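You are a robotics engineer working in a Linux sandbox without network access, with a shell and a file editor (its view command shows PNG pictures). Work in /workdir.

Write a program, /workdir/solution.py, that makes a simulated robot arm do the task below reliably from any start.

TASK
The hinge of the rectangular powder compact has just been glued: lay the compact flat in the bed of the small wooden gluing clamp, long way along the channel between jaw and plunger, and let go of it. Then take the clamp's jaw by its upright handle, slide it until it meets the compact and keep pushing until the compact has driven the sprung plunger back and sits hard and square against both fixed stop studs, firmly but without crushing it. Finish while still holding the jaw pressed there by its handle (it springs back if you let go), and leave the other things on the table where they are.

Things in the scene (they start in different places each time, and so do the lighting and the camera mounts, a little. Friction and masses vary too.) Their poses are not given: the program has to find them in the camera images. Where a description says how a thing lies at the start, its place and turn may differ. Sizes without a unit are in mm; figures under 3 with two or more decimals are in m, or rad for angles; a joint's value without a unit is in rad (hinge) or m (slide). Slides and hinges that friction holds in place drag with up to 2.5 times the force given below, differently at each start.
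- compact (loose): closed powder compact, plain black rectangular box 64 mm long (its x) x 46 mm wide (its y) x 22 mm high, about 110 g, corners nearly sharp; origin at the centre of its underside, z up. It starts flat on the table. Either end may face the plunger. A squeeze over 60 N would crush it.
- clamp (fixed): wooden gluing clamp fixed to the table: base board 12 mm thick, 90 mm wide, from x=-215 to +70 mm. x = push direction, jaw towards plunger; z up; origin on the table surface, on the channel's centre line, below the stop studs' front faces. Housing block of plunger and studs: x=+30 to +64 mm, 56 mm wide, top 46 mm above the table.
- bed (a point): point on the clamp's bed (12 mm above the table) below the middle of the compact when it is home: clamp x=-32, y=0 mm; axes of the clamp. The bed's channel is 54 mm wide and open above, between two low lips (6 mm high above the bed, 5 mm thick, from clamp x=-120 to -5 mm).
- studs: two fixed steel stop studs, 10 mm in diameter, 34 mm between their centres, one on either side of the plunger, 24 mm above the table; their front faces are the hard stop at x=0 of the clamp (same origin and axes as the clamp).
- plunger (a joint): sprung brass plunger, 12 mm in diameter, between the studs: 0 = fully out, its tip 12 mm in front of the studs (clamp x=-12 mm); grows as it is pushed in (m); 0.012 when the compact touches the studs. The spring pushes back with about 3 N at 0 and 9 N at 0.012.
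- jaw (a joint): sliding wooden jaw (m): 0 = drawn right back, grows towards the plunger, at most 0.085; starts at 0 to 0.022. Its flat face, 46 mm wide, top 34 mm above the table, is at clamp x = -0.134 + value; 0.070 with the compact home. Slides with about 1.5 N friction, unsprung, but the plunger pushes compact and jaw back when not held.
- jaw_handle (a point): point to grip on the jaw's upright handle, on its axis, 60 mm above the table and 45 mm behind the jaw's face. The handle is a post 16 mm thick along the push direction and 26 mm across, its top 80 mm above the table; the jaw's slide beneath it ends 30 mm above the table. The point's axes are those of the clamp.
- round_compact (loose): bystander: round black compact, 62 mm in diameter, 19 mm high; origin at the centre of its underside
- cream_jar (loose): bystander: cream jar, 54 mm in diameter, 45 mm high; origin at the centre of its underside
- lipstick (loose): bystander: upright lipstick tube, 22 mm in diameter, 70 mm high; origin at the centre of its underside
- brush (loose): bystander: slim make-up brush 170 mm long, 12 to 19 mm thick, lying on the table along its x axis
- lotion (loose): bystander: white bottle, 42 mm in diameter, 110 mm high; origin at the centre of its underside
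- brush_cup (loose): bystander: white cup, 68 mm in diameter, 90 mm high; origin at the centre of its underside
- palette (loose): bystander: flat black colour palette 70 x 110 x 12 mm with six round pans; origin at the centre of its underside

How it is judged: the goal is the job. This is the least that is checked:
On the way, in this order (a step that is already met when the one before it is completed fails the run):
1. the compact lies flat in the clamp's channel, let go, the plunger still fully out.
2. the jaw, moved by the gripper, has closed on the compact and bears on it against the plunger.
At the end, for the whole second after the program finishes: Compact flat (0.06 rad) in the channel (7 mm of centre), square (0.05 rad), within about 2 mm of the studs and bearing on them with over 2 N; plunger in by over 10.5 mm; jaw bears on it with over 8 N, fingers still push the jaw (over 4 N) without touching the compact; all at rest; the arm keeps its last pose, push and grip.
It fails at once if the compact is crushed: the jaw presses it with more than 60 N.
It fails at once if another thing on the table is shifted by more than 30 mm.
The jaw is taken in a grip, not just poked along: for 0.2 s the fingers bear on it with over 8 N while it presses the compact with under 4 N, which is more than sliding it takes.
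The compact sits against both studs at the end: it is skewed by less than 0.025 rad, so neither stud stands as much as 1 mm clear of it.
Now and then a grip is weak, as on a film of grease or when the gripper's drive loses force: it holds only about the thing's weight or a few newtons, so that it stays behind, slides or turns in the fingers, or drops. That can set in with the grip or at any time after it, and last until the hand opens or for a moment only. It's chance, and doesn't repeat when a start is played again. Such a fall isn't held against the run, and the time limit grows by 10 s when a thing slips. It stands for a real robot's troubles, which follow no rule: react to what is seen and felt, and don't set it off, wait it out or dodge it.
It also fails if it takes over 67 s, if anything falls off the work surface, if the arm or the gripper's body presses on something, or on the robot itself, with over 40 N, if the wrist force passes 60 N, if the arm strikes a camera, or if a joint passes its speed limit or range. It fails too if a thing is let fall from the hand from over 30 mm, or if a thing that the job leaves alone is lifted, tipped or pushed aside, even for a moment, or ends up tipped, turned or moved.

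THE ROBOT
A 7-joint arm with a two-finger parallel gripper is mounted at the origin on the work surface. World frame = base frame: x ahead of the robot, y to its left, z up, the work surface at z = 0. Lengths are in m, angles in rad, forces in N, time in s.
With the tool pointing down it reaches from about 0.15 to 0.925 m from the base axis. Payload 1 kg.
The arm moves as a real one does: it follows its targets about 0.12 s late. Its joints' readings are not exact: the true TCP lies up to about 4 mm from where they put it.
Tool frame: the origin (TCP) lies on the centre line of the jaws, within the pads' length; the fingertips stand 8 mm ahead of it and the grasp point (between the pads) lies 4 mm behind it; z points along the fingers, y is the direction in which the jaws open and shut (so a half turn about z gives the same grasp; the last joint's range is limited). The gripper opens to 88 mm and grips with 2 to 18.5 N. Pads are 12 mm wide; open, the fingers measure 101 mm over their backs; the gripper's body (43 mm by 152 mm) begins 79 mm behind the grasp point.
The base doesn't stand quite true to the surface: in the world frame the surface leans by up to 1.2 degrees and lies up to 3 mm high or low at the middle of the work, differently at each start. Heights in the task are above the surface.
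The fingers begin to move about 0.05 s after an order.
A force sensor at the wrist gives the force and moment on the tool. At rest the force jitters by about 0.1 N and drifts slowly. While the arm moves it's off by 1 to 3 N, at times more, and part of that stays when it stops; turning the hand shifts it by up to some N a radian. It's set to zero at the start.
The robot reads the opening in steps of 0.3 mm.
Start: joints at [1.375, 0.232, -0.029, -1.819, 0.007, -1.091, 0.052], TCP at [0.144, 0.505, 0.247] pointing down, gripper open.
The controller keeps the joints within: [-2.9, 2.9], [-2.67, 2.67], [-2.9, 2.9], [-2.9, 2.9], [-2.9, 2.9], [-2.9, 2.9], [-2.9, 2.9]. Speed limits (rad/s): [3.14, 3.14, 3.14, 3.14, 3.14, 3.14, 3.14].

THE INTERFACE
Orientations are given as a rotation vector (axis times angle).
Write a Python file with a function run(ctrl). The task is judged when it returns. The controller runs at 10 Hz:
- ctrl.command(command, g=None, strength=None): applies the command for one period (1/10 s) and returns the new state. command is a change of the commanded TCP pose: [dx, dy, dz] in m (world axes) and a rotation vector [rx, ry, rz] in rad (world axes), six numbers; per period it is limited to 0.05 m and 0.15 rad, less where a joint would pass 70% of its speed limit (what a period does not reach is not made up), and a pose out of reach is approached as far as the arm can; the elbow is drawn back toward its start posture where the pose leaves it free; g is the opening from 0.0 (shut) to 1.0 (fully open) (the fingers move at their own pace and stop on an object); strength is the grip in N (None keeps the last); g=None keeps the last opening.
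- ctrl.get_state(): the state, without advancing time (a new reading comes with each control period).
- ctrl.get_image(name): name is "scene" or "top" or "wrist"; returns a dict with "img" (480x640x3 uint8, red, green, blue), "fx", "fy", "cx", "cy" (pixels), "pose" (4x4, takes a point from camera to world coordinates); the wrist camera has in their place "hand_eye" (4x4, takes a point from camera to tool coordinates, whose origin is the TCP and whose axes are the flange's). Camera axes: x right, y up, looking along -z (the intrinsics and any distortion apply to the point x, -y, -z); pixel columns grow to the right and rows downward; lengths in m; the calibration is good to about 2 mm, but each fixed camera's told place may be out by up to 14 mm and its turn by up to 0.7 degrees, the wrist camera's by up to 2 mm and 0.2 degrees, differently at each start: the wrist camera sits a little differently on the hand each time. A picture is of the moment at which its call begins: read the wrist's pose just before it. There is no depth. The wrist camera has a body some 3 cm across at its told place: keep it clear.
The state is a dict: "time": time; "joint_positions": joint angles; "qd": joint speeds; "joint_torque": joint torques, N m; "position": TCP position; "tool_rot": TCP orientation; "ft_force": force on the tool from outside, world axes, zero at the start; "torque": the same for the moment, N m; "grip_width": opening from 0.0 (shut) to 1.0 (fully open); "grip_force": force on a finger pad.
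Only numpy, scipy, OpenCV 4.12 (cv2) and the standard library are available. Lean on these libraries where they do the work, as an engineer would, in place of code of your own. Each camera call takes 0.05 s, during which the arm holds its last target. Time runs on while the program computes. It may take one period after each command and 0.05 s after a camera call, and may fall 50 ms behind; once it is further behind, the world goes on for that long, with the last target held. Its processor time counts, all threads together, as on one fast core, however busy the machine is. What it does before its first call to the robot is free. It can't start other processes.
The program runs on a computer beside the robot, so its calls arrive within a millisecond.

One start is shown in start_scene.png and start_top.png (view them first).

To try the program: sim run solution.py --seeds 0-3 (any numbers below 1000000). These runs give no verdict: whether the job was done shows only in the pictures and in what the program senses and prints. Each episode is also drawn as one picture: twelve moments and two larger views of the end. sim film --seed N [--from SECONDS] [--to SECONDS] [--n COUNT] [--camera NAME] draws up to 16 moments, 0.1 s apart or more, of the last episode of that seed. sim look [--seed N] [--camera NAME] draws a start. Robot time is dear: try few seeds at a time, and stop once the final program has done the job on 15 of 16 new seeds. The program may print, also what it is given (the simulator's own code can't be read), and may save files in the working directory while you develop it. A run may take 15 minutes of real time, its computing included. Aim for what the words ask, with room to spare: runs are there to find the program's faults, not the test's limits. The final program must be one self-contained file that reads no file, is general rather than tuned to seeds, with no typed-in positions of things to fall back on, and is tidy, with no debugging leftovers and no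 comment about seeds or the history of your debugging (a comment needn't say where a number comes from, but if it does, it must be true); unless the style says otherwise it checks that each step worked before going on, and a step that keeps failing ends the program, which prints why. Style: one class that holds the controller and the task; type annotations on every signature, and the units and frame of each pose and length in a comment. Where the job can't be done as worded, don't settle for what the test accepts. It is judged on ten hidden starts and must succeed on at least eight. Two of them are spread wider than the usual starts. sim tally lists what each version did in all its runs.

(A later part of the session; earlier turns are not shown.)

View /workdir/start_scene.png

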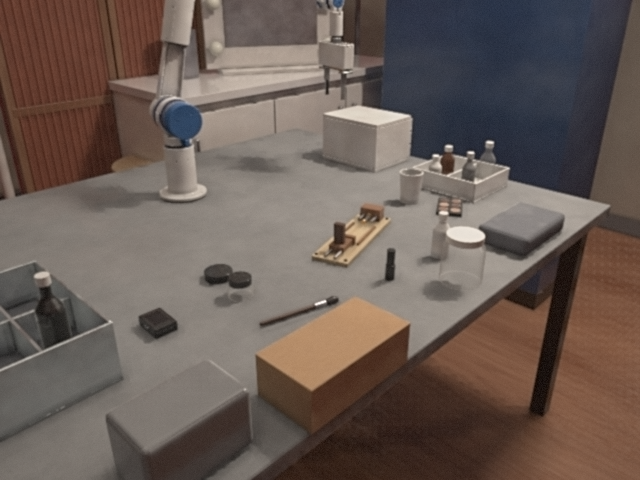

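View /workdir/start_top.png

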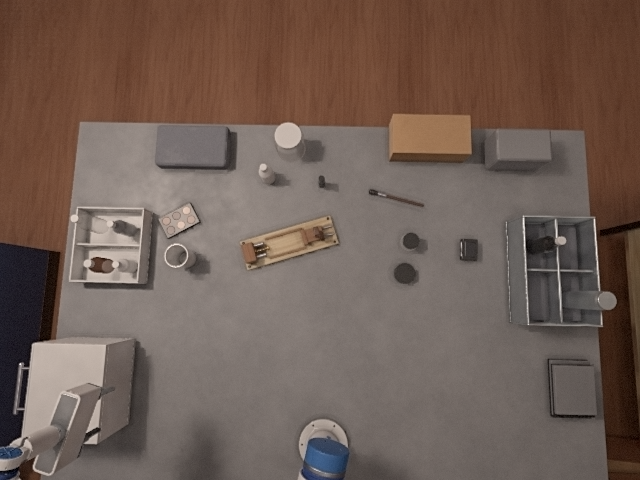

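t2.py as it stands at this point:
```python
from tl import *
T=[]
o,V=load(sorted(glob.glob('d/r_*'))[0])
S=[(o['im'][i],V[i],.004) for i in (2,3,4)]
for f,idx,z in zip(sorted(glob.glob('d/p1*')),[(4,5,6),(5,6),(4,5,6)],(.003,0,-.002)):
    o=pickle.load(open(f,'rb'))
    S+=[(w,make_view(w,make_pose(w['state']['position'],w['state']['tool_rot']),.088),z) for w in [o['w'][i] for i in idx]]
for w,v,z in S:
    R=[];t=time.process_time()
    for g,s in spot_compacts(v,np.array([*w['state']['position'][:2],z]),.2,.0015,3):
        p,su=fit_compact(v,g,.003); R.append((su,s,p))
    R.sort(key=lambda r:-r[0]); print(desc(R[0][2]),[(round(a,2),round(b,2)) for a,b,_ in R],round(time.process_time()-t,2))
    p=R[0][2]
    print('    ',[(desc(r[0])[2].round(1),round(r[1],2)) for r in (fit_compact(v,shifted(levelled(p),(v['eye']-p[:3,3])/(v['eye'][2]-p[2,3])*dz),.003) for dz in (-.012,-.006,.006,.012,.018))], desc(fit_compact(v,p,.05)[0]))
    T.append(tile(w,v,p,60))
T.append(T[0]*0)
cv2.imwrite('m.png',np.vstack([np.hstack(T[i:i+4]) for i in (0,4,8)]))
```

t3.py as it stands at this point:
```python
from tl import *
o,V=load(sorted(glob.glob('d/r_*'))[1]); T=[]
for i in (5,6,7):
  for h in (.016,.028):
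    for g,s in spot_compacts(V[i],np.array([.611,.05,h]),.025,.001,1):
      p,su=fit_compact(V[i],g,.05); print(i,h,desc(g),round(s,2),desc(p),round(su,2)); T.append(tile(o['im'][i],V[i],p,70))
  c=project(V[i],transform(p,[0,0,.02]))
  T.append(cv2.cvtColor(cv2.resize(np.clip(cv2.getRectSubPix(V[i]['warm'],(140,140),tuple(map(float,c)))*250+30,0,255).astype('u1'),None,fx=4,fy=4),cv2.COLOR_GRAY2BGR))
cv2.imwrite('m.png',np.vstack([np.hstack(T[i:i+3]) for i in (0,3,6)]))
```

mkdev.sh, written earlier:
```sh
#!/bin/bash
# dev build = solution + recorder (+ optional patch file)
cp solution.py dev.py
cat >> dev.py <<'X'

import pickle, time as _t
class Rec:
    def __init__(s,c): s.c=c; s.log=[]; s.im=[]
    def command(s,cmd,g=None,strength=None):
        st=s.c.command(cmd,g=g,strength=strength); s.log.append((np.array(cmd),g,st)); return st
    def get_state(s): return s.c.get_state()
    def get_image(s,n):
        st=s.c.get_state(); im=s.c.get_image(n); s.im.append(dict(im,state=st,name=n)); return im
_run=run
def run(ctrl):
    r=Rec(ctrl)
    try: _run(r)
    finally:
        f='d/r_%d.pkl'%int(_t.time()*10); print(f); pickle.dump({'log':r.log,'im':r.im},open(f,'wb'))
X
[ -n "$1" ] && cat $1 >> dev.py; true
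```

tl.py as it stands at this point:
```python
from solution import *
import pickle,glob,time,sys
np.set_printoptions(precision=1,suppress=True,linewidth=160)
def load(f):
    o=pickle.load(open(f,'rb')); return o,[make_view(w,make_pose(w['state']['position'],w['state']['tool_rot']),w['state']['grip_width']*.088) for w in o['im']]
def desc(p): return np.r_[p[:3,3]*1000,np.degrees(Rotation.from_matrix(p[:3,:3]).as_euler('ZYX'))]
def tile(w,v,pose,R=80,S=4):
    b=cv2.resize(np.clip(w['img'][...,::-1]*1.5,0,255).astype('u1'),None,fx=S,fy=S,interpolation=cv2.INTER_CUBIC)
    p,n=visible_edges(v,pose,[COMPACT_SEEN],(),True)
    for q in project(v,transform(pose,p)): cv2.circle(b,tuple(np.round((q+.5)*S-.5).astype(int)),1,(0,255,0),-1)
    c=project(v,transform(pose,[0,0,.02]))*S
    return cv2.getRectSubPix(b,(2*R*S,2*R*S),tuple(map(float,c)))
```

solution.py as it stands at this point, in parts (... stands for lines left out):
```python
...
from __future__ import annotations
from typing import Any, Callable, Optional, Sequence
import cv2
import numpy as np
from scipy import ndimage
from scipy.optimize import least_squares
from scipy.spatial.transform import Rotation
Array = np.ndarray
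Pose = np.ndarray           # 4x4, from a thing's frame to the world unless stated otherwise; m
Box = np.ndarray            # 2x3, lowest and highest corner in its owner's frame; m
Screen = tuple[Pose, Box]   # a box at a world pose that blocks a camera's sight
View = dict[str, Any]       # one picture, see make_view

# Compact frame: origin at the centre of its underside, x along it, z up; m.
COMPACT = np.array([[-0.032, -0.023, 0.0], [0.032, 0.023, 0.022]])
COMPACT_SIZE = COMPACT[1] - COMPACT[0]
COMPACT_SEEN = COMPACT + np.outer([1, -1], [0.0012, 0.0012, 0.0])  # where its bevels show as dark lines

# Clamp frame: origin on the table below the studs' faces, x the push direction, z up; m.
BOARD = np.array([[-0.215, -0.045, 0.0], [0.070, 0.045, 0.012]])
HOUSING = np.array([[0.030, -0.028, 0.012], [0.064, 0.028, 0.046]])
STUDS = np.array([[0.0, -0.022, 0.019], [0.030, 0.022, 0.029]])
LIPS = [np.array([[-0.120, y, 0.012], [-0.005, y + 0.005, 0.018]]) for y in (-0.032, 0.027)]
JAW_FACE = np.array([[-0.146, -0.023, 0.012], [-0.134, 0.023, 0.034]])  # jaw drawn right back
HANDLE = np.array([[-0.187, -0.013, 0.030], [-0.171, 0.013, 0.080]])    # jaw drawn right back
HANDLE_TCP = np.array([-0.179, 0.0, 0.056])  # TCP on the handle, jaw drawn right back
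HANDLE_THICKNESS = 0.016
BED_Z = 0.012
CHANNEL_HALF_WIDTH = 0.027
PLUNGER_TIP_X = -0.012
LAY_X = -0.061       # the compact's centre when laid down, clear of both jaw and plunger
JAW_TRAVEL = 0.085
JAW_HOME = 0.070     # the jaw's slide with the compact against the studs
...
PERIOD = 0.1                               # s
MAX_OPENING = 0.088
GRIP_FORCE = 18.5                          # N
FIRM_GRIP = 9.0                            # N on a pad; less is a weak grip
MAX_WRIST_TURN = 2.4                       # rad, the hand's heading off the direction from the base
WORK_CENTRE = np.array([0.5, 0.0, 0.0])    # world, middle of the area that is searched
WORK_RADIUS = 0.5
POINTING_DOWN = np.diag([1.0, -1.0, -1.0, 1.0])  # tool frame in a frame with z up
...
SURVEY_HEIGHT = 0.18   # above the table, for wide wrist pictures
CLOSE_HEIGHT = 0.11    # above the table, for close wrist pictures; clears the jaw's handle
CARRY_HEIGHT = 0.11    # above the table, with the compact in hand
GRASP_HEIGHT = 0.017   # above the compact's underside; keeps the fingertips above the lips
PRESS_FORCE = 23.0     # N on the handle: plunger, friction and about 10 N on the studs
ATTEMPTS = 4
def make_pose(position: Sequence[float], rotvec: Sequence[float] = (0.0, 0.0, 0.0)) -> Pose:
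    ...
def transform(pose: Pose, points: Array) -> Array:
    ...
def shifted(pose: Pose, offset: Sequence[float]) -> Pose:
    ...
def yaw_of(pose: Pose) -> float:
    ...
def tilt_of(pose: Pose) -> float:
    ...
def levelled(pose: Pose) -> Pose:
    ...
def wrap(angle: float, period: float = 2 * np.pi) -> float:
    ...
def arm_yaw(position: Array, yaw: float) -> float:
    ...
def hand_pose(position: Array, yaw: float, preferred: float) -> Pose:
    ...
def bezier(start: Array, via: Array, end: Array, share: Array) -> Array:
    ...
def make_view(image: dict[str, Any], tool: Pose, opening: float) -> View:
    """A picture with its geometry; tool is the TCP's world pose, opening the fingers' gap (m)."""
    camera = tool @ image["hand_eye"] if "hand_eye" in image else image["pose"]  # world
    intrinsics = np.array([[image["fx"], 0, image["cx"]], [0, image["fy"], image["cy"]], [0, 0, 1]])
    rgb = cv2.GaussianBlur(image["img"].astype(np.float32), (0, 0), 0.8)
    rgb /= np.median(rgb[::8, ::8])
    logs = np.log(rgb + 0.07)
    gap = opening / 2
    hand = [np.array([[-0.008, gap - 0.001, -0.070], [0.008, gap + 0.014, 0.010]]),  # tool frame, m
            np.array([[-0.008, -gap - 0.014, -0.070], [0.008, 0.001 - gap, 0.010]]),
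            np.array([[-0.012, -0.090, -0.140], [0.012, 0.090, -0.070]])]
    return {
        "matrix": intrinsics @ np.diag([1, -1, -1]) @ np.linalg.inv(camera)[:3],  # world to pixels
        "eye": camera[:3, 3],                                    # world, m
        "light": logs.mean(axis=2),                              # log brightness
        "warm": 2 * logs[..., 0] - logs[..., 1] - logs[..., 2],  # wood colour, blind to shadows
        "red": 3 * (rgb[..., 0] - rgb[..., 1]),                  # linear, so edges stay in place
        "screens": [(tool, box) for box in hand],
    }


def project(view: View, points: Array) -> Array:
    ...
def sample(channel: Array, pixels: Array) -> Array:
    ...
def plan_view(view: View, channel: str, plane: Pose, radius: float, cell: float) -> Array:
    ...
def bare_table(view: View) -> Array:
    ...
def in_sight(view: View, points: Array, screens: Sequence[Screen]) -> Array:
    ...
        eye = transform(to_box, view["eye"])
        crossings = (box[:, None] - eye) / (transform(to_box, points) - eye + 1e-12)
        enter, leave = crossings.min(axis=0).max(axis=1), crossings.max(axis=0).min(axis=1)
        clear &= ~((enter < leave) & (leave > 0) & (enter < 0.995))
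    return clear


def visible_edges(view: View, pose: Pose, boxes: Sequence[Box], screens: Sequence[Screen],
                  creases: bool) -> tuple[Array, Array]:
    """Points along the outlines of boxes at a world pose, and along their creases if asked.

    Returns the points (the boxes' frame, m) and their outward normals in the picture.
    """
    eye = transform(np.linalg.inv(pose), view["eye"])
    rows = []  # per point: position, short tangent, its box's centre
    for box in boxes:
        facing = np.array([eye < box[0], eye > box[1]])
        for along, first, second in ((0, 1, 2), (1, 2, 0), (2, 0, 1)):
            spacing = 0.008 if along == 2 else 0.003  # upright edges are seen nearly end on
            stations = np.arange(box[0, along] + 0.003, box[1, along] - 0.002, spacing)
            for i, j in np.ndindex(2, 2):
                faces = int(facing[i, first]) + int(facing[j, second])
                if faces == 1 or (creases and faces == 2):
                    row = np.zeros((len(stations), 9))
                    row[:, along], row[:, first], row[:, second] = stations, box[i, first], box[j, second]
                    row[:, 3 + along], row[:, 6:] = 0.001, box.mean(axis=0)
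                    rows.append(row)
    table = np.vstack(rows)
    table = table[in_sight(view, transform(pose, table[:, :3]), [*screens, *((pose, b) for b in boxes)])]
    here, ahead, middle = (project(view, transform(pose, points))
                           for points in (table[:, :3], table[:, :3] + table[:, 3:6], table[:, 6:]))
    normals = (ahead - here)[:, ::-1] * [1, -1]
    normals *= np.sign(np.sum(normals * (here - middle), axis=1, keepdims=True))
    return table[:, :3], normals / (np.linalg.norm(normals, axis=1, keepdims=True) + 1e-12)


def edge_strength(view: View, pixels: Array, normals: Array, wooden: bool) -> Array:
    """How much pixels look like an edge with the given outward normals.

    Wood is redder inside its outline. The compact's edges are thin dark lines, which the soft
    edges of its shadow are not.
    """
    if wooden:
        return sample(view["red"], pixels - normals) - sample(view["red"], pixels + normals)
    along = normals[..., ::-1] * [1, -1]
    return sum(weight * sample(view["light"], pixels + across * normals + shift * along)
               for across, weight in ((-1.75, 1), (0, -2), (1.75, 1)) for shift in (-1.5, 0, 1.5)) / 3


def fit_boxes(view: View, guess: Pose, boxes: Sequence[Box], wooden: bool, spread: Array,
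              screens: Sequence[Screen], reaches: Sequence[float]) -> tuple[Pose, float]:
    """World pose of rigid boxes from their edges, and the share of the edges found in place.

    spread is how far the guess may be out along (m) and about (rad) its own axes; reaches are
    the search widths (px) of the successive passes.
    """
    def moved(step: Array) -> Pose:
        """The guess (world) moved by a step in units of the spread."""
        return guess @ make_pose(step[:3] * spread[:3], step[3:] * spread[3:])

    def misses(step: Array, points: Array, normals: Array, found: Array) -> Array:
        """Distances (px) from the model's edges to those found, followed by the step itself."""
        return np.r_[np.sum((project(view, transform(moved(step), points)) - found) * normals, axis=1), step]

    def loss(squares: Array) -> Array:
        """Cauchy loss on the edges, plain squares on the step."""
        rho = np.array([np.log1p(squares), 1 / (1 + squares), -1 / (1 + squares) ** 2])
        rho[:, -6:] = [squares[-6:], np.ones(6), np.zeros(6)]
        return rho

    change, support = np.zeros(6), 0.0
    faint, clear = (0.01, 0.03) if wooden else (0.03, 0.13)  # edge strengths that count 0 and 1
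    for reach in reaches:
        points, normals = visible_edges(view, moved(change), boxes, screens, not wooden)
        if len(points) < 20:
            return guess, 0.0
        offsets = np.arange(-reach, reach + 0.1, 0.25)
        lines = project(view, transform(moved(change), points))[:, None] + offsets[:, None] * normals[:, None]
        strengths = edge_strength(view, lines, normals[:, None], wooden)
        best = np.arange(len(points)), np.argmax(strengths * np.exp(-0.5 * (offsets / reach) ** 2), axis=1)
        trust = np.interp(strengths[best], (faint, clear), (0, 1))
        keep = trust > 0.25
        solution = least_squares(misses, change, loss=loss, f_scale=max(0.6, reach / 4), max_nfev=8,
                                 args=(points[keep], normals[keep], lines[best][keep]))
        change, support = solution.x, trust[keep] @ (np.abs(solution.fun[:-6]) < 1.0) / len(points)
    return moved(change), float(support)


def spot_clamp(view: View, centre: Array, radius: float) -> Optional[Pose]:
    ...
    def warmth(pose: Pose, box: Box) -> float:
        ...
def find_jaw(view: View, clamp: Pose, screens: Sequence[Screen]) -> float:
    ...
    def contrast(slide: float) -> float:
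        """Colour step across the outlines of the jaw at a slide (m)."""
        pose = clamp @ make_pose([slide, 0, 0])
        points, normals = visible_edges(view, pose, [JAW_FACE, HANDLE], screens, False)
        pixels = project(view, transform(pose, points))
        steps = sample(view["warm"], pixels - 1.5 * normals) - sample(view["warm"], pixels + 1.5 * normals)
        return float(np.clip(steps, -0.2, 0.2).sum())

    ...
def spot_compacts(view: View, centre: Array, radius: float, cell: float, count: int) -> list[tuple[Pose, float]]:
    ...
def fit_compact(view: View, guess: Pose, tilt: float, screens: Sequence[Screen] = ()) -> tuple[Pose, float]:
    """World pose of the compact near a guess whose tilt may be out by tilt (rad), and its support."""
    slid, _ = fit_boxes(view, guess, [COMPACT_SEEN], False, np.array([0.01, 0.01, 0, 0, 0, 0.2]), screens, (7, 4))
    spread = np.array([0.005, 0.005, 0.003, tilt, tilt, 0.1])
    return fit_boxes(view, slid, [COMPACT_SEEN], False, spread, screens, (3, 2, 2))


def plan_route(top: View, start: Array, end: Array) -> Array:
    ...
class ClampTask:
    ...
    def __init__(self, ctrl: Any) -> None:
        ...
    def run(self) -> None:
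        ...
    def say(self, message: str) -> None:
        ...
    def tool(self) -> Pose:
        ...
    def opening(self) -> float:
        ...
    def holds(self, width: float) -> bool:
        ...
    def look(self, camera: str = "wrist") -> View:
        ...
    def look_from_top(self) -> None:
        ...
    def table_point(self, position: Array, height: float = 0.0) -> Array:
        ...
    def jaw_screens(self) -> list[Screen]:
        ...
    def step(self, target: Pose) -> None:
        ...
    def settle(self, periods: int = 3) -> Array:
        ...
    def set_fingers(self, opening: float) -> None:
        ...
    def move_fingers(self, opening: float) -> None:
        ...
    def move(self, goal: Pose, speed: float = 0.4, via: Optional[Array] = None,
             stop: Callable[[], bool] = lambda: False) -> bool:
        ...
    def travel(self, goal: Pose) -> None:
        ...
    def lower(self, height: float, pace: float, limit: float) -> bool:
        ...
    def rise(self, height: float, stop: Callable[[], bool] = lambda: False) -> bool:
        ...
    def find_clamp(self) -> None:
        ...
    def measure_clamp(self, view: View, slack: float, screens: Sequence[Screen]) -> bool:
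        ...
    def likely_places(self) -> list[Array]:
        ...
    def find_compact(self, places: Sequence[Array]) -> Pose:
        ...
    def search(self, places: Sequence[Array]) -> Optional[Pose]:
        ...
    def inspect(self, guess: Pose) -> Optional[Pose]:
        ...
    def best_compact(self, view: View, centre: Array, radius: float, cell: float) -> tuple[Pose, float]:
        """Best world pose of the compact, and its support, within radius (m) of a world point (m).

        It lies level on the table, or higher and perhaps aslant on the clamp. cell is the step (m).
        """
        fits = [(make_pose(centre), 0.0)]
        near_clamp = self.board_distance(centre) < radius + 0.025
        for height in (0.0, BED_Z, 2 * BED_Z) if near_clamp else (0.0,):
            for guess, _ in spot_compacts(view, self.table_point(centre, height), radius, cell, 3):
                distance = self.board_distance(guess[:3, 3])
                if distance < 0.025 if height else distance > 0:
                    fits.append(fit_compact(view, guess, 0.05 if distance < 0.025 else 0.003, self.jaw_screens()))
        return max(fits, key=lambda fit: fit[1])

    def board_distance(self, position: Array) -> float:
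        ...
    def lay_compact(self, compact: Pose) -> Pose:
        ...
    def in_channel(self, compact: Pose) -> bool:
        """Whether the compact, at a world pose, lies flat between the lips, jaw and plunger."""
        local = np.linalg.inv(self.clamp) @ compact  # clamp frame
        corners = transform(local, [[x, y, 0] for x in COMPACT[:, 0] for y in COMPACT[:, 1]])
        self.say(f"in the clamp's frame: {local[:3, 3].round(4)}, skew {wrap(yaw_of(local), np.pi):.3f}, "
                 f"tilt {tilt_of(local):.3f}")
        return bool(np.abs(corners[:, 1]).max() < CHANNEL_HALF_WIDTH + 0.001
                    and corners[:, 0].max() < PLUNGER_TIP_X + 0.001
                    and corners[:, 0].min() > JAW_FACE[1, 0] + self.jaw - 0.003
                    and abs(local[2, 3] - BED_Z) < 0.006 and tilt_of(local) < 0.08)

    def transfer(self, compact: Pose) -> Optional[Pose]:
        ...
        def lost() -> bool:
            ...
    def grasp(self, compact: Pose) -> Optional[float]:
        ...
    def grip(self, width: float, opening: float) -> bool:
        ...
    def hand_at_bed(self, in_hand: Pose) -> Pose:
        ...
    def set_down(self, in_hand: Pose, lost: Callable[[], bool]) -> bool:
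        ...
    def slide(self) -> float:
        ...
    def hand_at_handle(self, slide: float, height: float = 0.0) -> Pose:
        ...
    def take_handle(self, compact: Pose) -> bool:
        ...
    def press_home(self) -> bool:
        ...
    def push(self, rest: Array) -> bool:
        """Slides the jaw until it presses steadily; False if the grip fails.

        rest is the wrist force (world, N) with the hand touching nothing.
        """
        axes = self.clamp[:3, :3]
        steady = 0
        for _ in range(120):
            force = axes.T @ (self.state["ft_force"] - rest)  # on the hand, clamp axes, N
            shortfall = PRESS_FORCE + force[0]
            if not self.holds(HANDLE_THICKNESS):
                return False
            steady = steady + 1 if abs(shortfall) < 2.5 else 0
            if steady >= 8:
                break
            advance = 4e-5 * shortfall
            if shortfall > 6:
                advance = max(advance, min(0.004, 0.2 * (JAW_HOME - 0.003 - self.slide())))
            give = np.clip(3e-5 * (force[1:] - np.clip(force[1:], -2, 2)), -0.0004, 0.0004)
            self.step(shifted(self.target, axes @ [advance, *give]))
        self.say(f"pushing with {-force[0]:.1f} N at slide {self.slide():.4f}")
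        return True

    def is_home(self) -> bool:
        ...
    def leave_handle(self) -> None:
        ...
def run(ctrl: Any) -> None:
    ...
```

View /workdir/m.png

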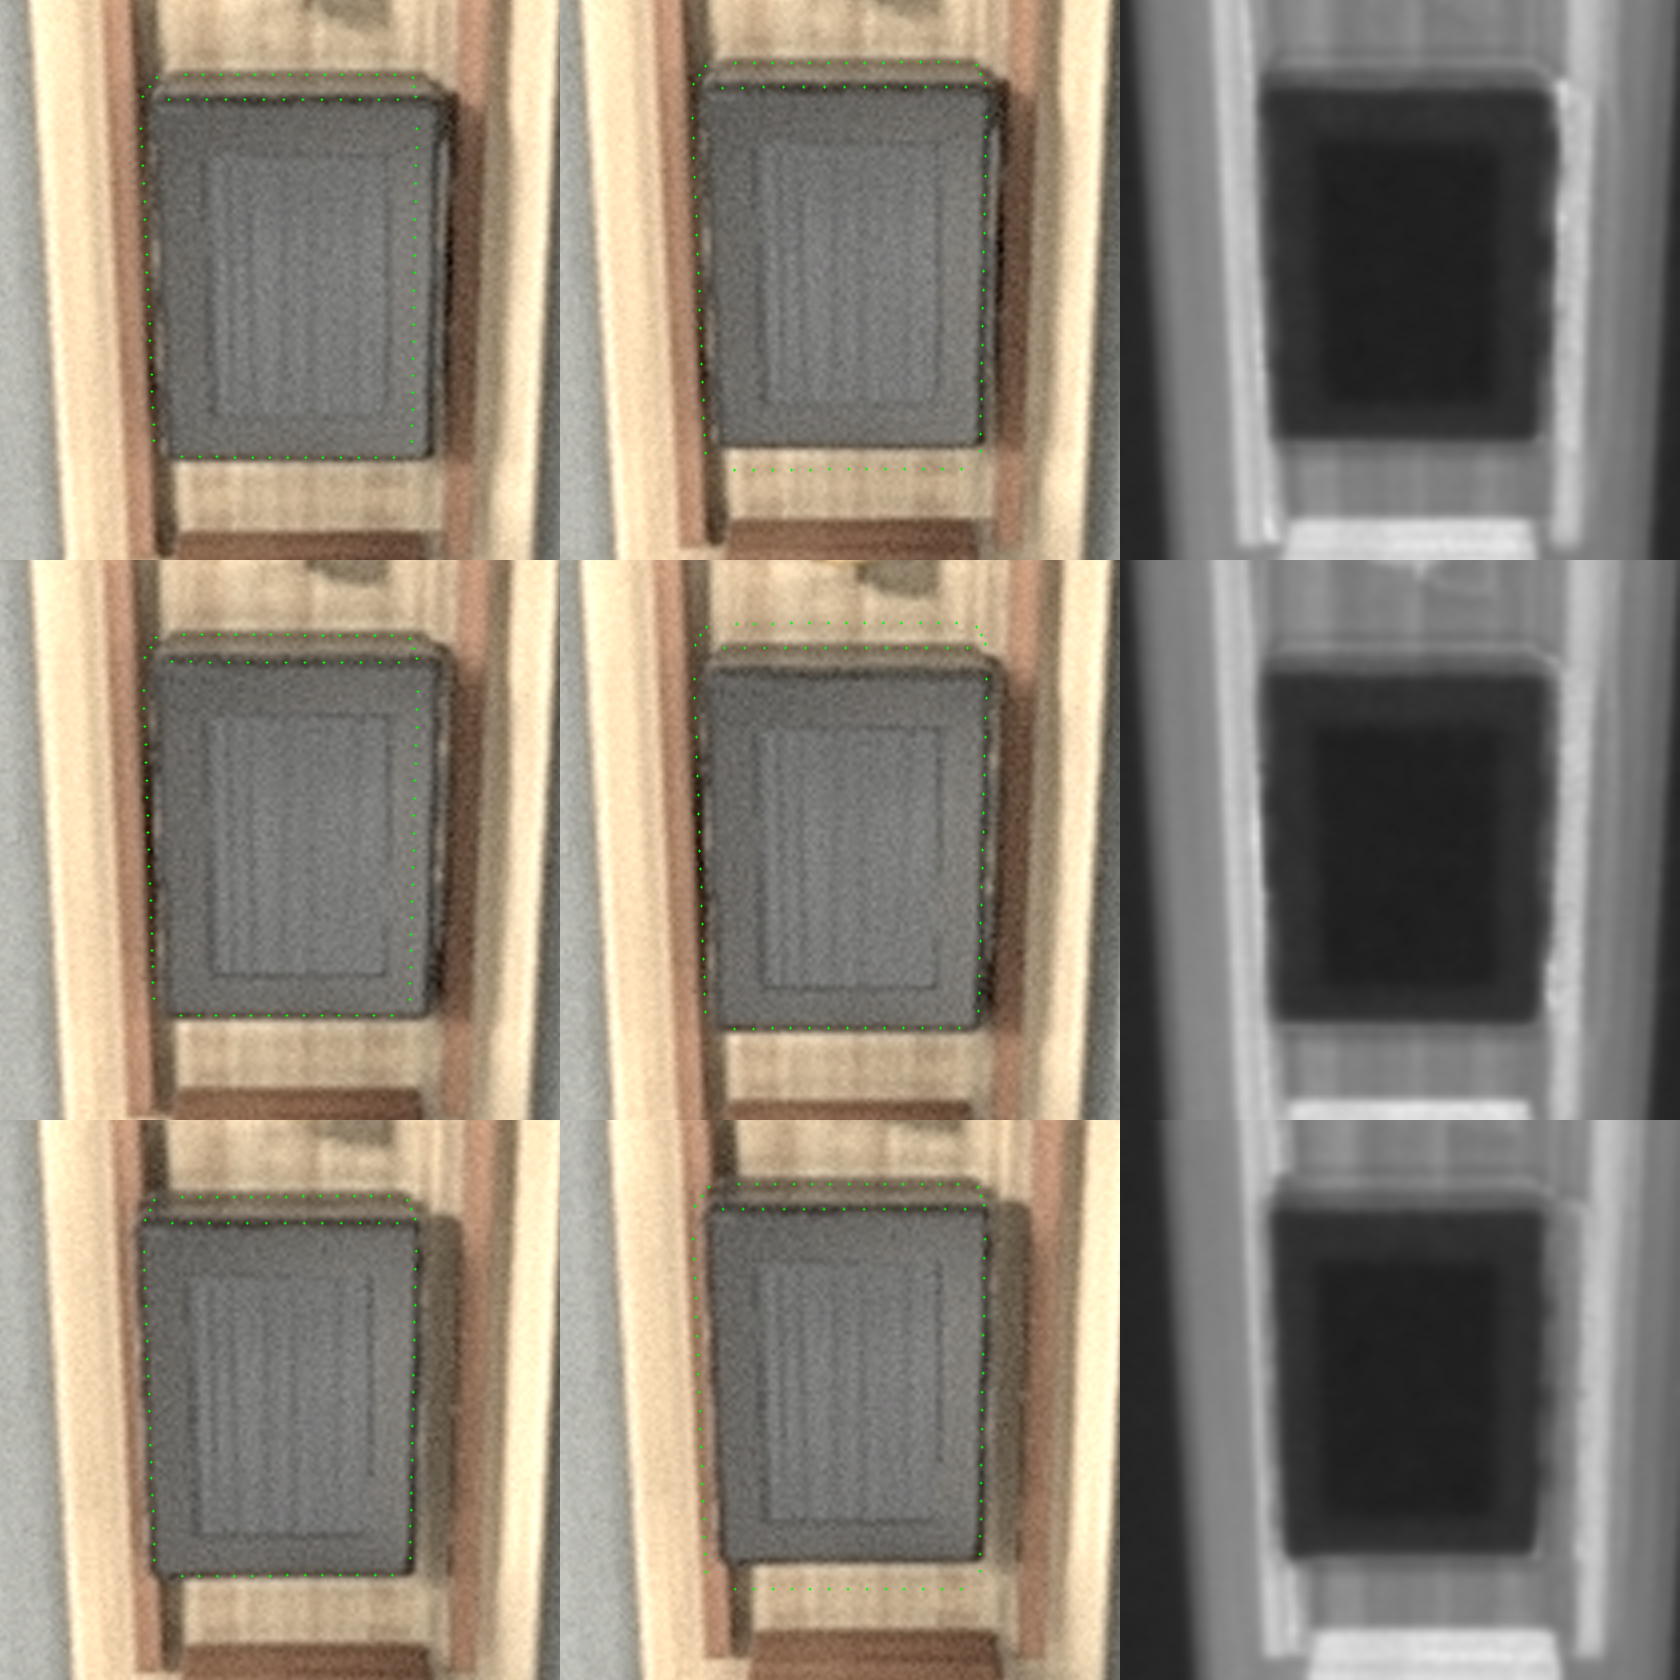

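```bash
cd /workdir; python3 - <<'E'
s=open('solution.py').read()
def rep(a,b):
    global s
    assert a in s,a
    s=s.replace(a,b)
rep("COMPACT_SEEN = COMPACT + np.outer([1, -1], [0.0012, 0.0012, 0.0])  # where its bevels show as dark lines",
    "LID = np.array([[-0.031, -0.022, 0.022], [0.031, 0.022, 0.022]])  # where its bevels show as dark lines")
rep("COMPACT_SEEN","LID")
rep('''screens: Sequence[Screen],
                  creases: bool) -> tuple[Array, Array]:
    """Points along the outlines of boxes at a world pose, and along their creases if asked.
''','''screens: Sequence[Screen]) -> tuple[Array, Array]:
    """Points along the visible outlines of boxes at a world pose.
''')
rep('''                faces = int(facing[i, first]) + int(facing[j, second])
                if faces == 1 or (creases and faces == 2):
''','''                if facing[i, first] != facing[j, second] and (box[1, 2] > box[0, 2] or facing[1, 2] == (i, j)[first != 2]):
''')
open('solution.py','w').write(s)
s=s.replace(" and (box[1, 2] > box[0, 2] or facing[1, 2] == (i, j)[first != 2])","")
rep("LID = np.array([[-0.031, -0.022, 0.022]","LID = np.array([[-0.031, -0.022, 0.0219]")
rep("boxes, screens, not wooden)","boxes, screens)")
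rep("[JAW_FACE, HANDLE], screens, False)","[JAW_FACE, HANDLE], screens)")
a=s.index("    Wood is redder inside"); b=s.index("def fit_boxes")
s=s[:a]+'''    Wood is redder inside its outline. The compact's lid is colourless and rimmed by a thin dark
    line, which the soft edges of its shadow lack.
    """
    if wooden:
        return sample(view["red"], pixels - normals) - sample(view["red"], pixels + normals)
    along = normals[..., ::-1] * [1, -1]
    line = sum(weight * sample(view["light"], pixels + across * normals + shift * along)
               for across, weight in ((-1.75, 1), (0, -2), (1.75, 1)) for shift in (-1.5, 0, 1.5)) / 3
    deep, inner, outer = (sample(view["warm"], pixels + across * normals) for across in (-2.5, -0.5, 2.0))
    return (np.minimum(line, 0.4) + np.clip(outer - inner - 0.05, 0, 0.3)) * np.interp(deep, (0.1, 0.25), (1, 0))


'''+s[b:]
rep('''    gap = opening / 2
''','''    warm = 2 * logs[..., 0] - logs[..., 1] - logs[..., 2]
    gap = opening / 2
''')
rep('''"warm": 2 * logs[..., 0] - logs[..., 1] - logs[..., 2],  # wood colour, blind to shadows''','''"warm": warm - np.percentile(warm[::8, ::8], 25),        # wood colour, blind to shadows''')
rep('''            advance = 4e-5 * shortfall
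            if shortfall > 6:
                advance = max(advance, min(0.004, 0.2 * (JAW_HOME - 0.003 - self.slide())))
            give = np.clip(3e-5 * (force[1:] - np.clip(force[1:], -2, 2)), -0.0004, 0.0004)
''','''            advance = np.clip(2e-4 * shortfall, -0.003, 0.003)  # m
            give = np.clip(8e-5 * (force[1:] - np.clip(force[1:], -1.5, 1.5)), -0.0005, 0.0005)  # m
''')
rep("CHANNEL_HALF_WIDTH + 0.001","CHANNEL_HALF_WIDTH + 0.0015")
open('solution.py','w').write(s)
E
sed -i 's/\[COMPACT_SEEN\],(),True/[LID],()/' tl.py; python3 t2.py | sed 's/np.float64//g'; cp m.png m1.png; python3 t3.py
```

View /workdir/m.png

```text
[ 449.  -113.1    3.1   94.8    0.    -0. ] [(0.85, 0.18), (0.36, 0.16), (0.0, 0.09)] 0.16
     [((-5.5), 0.92), ((-2.8), 0.92), ((5.7), 0.95), ((8.7), 0.95), ((16.5), 0.59)] [ 450.  -113.5    3.8   95.3    2.4   -2.5]
[ 449.8 -112.9    3.1   94.9    0.    -0. ] [(0.95, 0.18), (0.24, 0.11), (0.22, 0.16)] 0.17
     [((-1.7), 0.84), ((0.5), 0.89), ((4.1), 0.94), ((13.2), 0.7), ((15.2), 0.69)] [ 449.8 -113.2    2.7   94.8    0.3   -0. ]
[ 449.7 -113.     2.8   94.9    0.     0. ] [(1.0, 0.17), (0.26, 0.16), (0.24, 0.11)] 0.17
     [((0.2), 1.0), ((1.2), 1.0), ((3.6), 1.0), ((4.3), 0.98), ((23.9), 0.6)] [ 449.6 -113.2    2.5   94.8    0.2    0.2]
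[ 488.2 -261.7    2.   175.8    0.    -0. ] [(1.0, 0.25), (0.31, 0.11), (0.21, 0.12)] 0.17
     [((-0.8), 1.0), ((0.3), 1.0), ((3.0), 1.0), ((4.2), 1.0), ((5.5), 0.98)] [ 488.3 -261.5    2.1  175.8    0.2   -0.4]
[ 489.4 -262.3    1.   175.4    0.    -0. ] [(0.91, 0.19), (0.27, 0.15), (0.21, 0.1)] 0.16
     [((-2.2), 0.91), ((-1.0), 0.95), ((1.8), 0.86), ((3.1), 0.87), ((5.2), 0.85)] [ 490.2 -262.2    0.9  175.2    2.    -0.4]
[ 489.2 -260.7    3.5  175.3   -0.    -0. ] [(1.0, 0.21), (0.65, 0.16), (0.23, 0.15)] 0.17
     [((-8.0), 0.93), ((-1.5), 1.0), ((8.3), 1.0), ((16.0), 0.96), ((20.9), 0.96)] [ 489.3 -260.5    3.5  175.5   -0.2   -0.3]
[ 462.3 -135.6    0.4   64.1   -0.    -0. ] [(0.86, 0.18), (0.25, 0.1), (0.0, 0.09)] 0.16
     [((-1.3), 0.85), ((-0.3), 0.85), ((1.3), 0.86), ((2.3), 0.86), ((17.1), 0.49)] [ 462.6 -135.4    0.8   63.9   -1.    -0.2]
[ 464.8 -133.9   -0.7   64.6   -0.     0. ] [(0.83, 0.2), (0.42, 0.2), (0.25, 0.13)] 0.17
     [((-12.3), 0.83), ((-6.1), 0.83), ((5.0), 0.75), ((11.3), 0.79), ((17.3), 0.96)] [ 464.3 -133.6   -1.2   64.7   -0.2    0.1]
[ 575.6 -216.    -3.6   72.4   -0.    -0. ] [(1.0, 0.27), (0.27, 0.13), (0.26, 0.14)] 0.18
     [((-6.5), 1.0), ((-5.4), 1.0), ((-2.8), 1.0), ((-2.0), 1.0), ((-0.8), 1.0)] [ 576.  -215.9   -3.7   72.3   -0.5   -0.9]
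[ 578.1 -218.    -2.    72.2   -0.    -0. ] [(0.99, 0.26), (0.56, 0.15), (0.22, 0.14)] 0.16
     [((-8.6), 0.82), ((-4.5), 0.99), ((0.0), 0.99), ((8.7), 0.75), ((13.2), 0.79)] [ 578.5 -218.2   -1.8   72.2   -0.4   -1.2]
[ 574.6 -217.5   -2.4   71.9    0.    -0. ] [(0.77, 0.24), (0.33, 0.14), (0.26, 0.12)] 0.17
     [((-8.0), 0.69), ((-3.6), 0.77), ((-1.5), 0.77), ((9.8), 0.71), ((11.7), 0.71)] [ 574.7 -217.8   -2.5   71.8    0.8   -0.6]
5 0.016 [610.1  50.4  16.   66.    0.    0. ] 0.27 [612.1  49.7  15.2  67.3  -1.3  -0.8] 0.98
5 0.028 [613.4  55.5  28.   66.    0.    0. ] 0.26 [613.3  54.2  24.5  67.2  -0.3  -0.9] 0.78
6 0.016 [610.1  50.4  16.   66.    0.    0. ] 0.24 [612.3  50.5  16.6  67.6  -2.5  -0.8] 0.84
6 0.028 [613.4  55.5  28.   66.    0.    0. ] 0.24 [613.2  54.5  25.   67.3   0.7  -0.5] 0.78
7 0.016 [608.3  51.2  16.   66.    0.    0. ] 0.26 [607.8  51.4  14.5  67.1  -1.3   0.4] 1.0
7 0.028 [609.8  57.1  28.   66.    0.    0. ] 0.26 [608.5  52.4  16.7  67.2  -2.4  -0. ] 1.0
```

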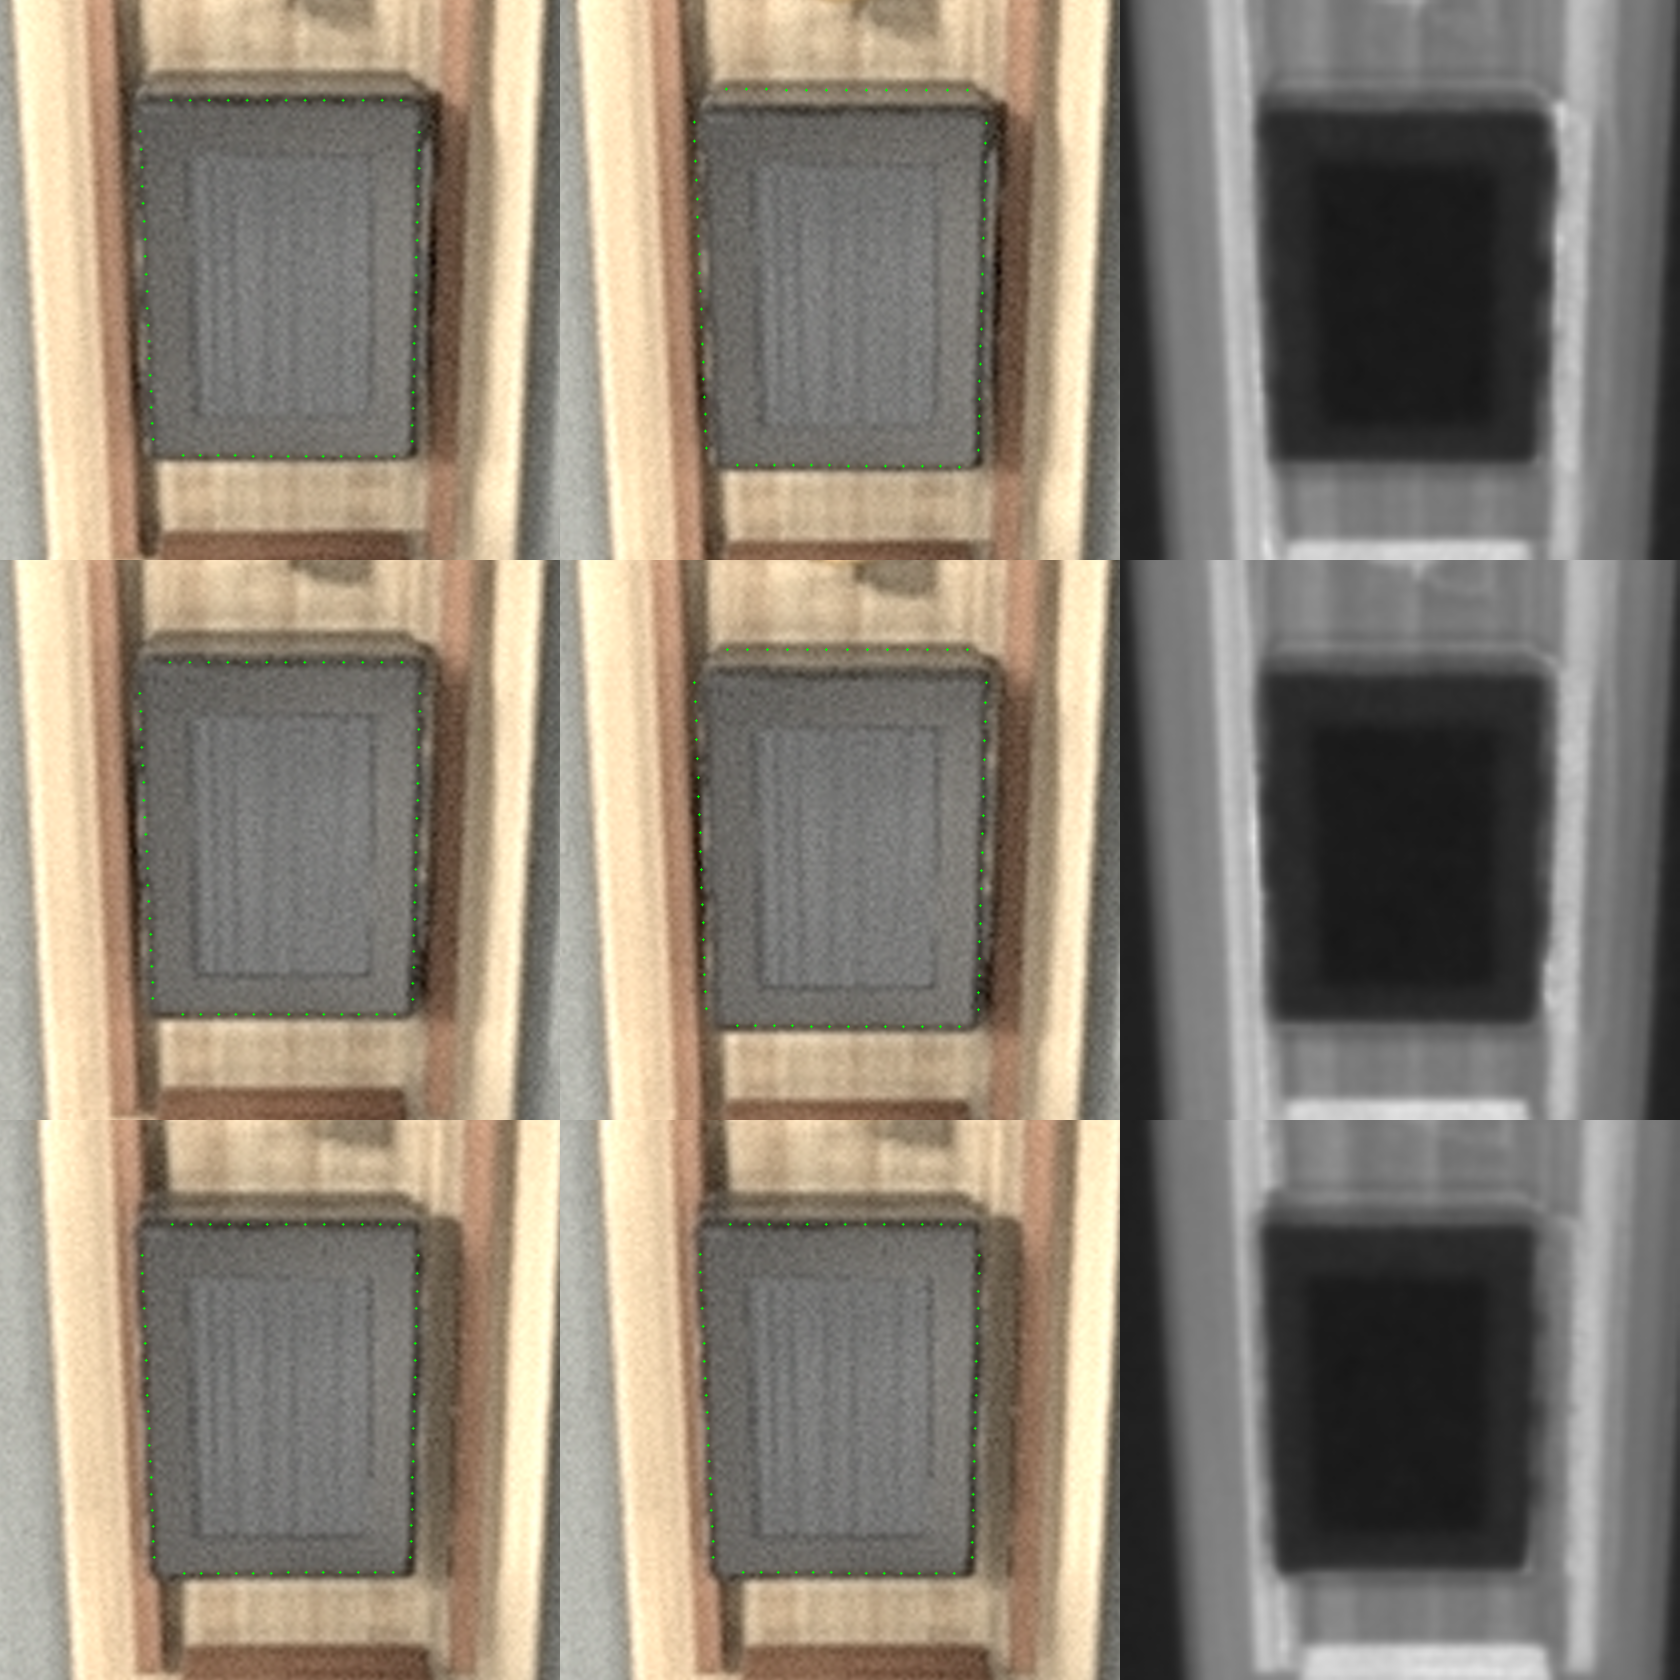

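```bash
cd /workdir; python3 - <<'E'
s=open('solution.py').read()
def rep(a,b):
    global s
    assert a in s,a
    s=s.replace(a,b)
rep('''        for height in (0.0, BED_Z, 2 * BED_Z) if near_clamp else (0.0,):
''','''        levels = {0.0: 1.0, BED_Z: 1.0, 2 * BED_Z: 0.85} if near_clamp else {0.0: 1.0}  # height (m): credit
        for height, credit in levels.items():
''')
rep('''                    fits.append(fit_compact(view, guess, 0.05 if distance < 0.025 else 0.003, self.jaw_screens()))
''','''                    pose, support = fit_compact(view, guess, 0.05 if distance < 0.025 else 0.003, self.jaw_screens())
                    shown, _ = visible_edges(view, pose, [LID], self.jaw_screens())
                    fits.append((pose, support * credit * min(1.0, len(shown) / 56)))
''')
open('solution.py','w').write(s)
E
./mkdev.sh; sim run dev.py --seeds 19,23,29,39
```

```text
seed 19: ran (31.55 s, 0.5 s of it while the program computed)
  peaks (forces smoothed over 0.04 s; joint_speed as a share of its limit): {'wrist_N': 23.61, 'joint_speed': 0.32}
  printed:
    [  2.5 s] clamp at [0.543  0.2371 0.001 ], heading 1.206, jaw 0.005
    [  7.1 s] compact at [ 0.4437 -0.4379 -0.0021], heading 1.509, support 1.00
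    [  7.1 s] in the clamp's frame: [-0.666  -0.1481  0.0038], skew 0.303, tilt 0.011
    [ 10.3 s] poor grip: 45.9 mm at 7.1 N
    [ 17.2 s] in hand: [-0.0025  0.0004 -0.0038] [-0.048  0.012 -0.005], support 0.95
    [ 19.1 s] touched True at 1.8 mm
    [ 20.8 s] compact at [0.5228 0.1812 0.0133], heading 1.215, support 1.00
    [ 20.8 s] in the clamp's frame: [-0.0593 -0.0008  0.0129], skew 0.010, tilt 0.029
    [ 23.2 s] jaw 0.009
    [ 30.1 s] pushing with 23.5 N at slide 0.0691
    [ 30.1 s] off home by [ 0.0009 -0.0018  0.0012], skew -0.006, support 0.97
    [ 30.2 s] the compact is held against the studs
    d/r_17992177278.pkl
seed 23: ran (46.91 s, 0.96 s of it while the program computed)
  peaks (forces smoothed over 0.04 s; joint_speed as a share of its limit): {'wrist_N': 10.16, 'joint_speed': 0.35}
  printed:
    [  2.9 s] clamp at [0.5442 0.1113 0.0042], heading 1.250, jaw 0.014
    [  9.6 s] compact at [ 0.5511 -0.1603  0.0037], heading 2.247, support 1.00
    [  9.6 s] in the clamp's frame: [-0.2556 -0.0924 -0.0011], skew 0.998, tilt 0.002
    [ 16.9 s] in hand: [-0.0004 -0.0001  0.0003] [-0.006  0.006 -0.008], support 0.96
    [ 19.1 s] touched True at -2.4 mm
    [ 20.8 s] compact at [0.5275 0.0594 0.0183], heading 1.245, support 0.77
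    [ 20.8 s] in the clamp's frame: [-0.0546 -0.001   0.0147], skew -0.004, tilt 0.086
    [ 25.7 s] in hand: [-0.0015 -0.0005 -0.0014] [-0.008  0.041  0.001], support 0.88
    [ 27.4 s] touched True at 1.2 mm
    [ 29.1 s] compact at [0.5272 0.0577 0.0215], heading 1.257, support 0.97
    [ 29.1 s] in the clamp's frame: [-0.0562 -0.0012  0.0179], skew 0.007, tilt 0.118
    [ 33.9 s] in hand: [-0.0019 -0.0007 -0.0028] [ 0.002  0.054 -0.009], support 0.85
    [ 35.6 s] touched True at 2.5 mm
    [ 37.3 s] compact at [0.5264 0.0562 0.0221], heading 1.264, support 0.95
    [ 37.3 s] in the clamp's frame: [-0.0579 -0.001   0.0184], skew 0.013, tilt 0.113
    [ 42.0 s] in hand: [-0.0018 -0.0008 -0.0031] [-0.002  0.043 -0.007], support 0.86
    [ 43.7 s] touched True at 2.7 mm
    [ 45.4 s] compact at [0.526  0.0563 0.0218], heading 1.256, support 0.86
    [ 45.4 s] in the clamp's frame: [-0.058  -0.0006  0.018 ], skew 0.005, tilt 0.120
    [ 45.4 s] stopped: the compact could not be laid in the channel
    d/r_17992177371.pkl
seed 29: ran (26.87 s, 0.47 s of it while the program computed)
  peaks (forces smoothed over 0.04 s; joint_speed as a share of its limit): {'wrist_N': 22.19, 'joint_speed': 0.34}
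  printed:
    [  2.7 s] clamp at [0.4982 0.1195 0.0006], heading 1.375, jaw 0.002
    [  6.1 s] compact at [ 0.5807 -0.2548  0.0043], heading 0.509, support 0.85
    [  6.1 s] in the clamp's frame: [-0.3512 -0.1539 -0.001 ], skew -0.866, tilt 0.013
    [ 12.6 s] in hand: [-0.0001 -0.0003  0.0006] [-0.012  0.017 -0.004], support 0.92
    [ 14.7 s] touched True at -2.1 mm
    [ 16.4 s] compact at [0.4865 0.0649 0.0142], heading 1.386, support 0.93
    [ 16.4 s] in the clamp's frame: [-0.0561  0.0007  0.0139], skew 0.012, tilt 0.055
    [ 18.9 s] jaw 0.003
    [ 25.4 s] pushing with 21.5 N at slide 0.0701
    [ 25.4 s] off home by [ 0.0019 -0.0007 -0.0007], skew -0.001, support 0.92
    [ 25.6 s] the compact is held against the studs
    d/r_17992177240.pkl
seed 39: ran (47.46 s, 0.86 s of it while the program computed)
  peaks (forces smoothed over 0.04 s; joint_speed as a share of its limit): {'wrist_N': 7.61, 'joint_speed': 0.35}
  printed:
    [  2.5 s] clamp at [0.5568 0.2776 0.0049], heading 1.406, jaw 0.012
    [  7.9 s] compact at [ 0.6677 -0.2648 -0.0021], heading 2.109, support 0.95
    [  7.9 s] in the clamp's frame: [-5.169e-01 -1.984e-01  1.000e-04], skew 0.704, tilt 0.015
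    [ 11.2 s] poor grip: 45.9 mm at 8.9 N
    [ 17.2 s] in hand: [ 0.0013  0.0012 -0.0014] [ 0.043 -0.02  -0.   ], support 0.93
    [ 19.1 s] touched True at 0.7 mm
    [ 20.8 s] compact at [0.549  0.2222 0.0218], heading 1.401, support 0.81
    [ 20.8 s] in the clamp's frame: [-0.0554 -0.0015  0.0181], skew -0.005, tilt 0.092
    [ 25.7 s] in hand: [-0.0017 -0.0012 -0.003 ] [-0.006  0.034 -0.012], support 0.85
    [ 27.4 s] touched True at 3.2 mm
    [ 29.1 s] compact at [0.5481 0.2192 0.0216], heading 1.406, support 0.80
    [ 29.1 s] in the clamp's frame: [-0.0584 -0.0011  0.0178], skew 0.000, tilt 0.097
    [ 34.0 s] in hand: [-0.0045 -0.0009 -0.0056] [-0.018  0.066  0.007], support 1.00
    [ 35.8 s] touched True at -0.0 mm
    [ 37.5 s] compact at [0.5489 0.222  0.0226], heading 1.403, support 0.87
    [ 37.5 s] in the clamp's frame: [-0.0556 -0.0015  0.0189], skew -0.003, tilt 0.107
    [ 42.4 s] in hand: [-0.0044 -0.001  -0.006 ] [-0.027  0.072  0.003], support 0.98
    [ 44.3 s] touched True at 0.6 mm
    [ 46.0 s] compact at [0.5491 0.2214 0.022 ], heading 1.401, support 0.80
    [ 46.0 s] in the clamp's frame: [-0.0561 -0.0018  0.0183], skew -0.005, tilt 0.103
    [ 46.0 s] stopped: the compact could not be laid in the channel
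    d/r_17992177385.pkl
seed 19 drawn, picture: /workdir/pics/film_11_19.png
seed 23 drawn, picture: /workdir/pics/film_11_23.png
seed 29 drawn, picture: /workdir/pics/film_11_29.png
seed 39 drawn, picture: /workdir/pics/film_11_39.png
4 run
```

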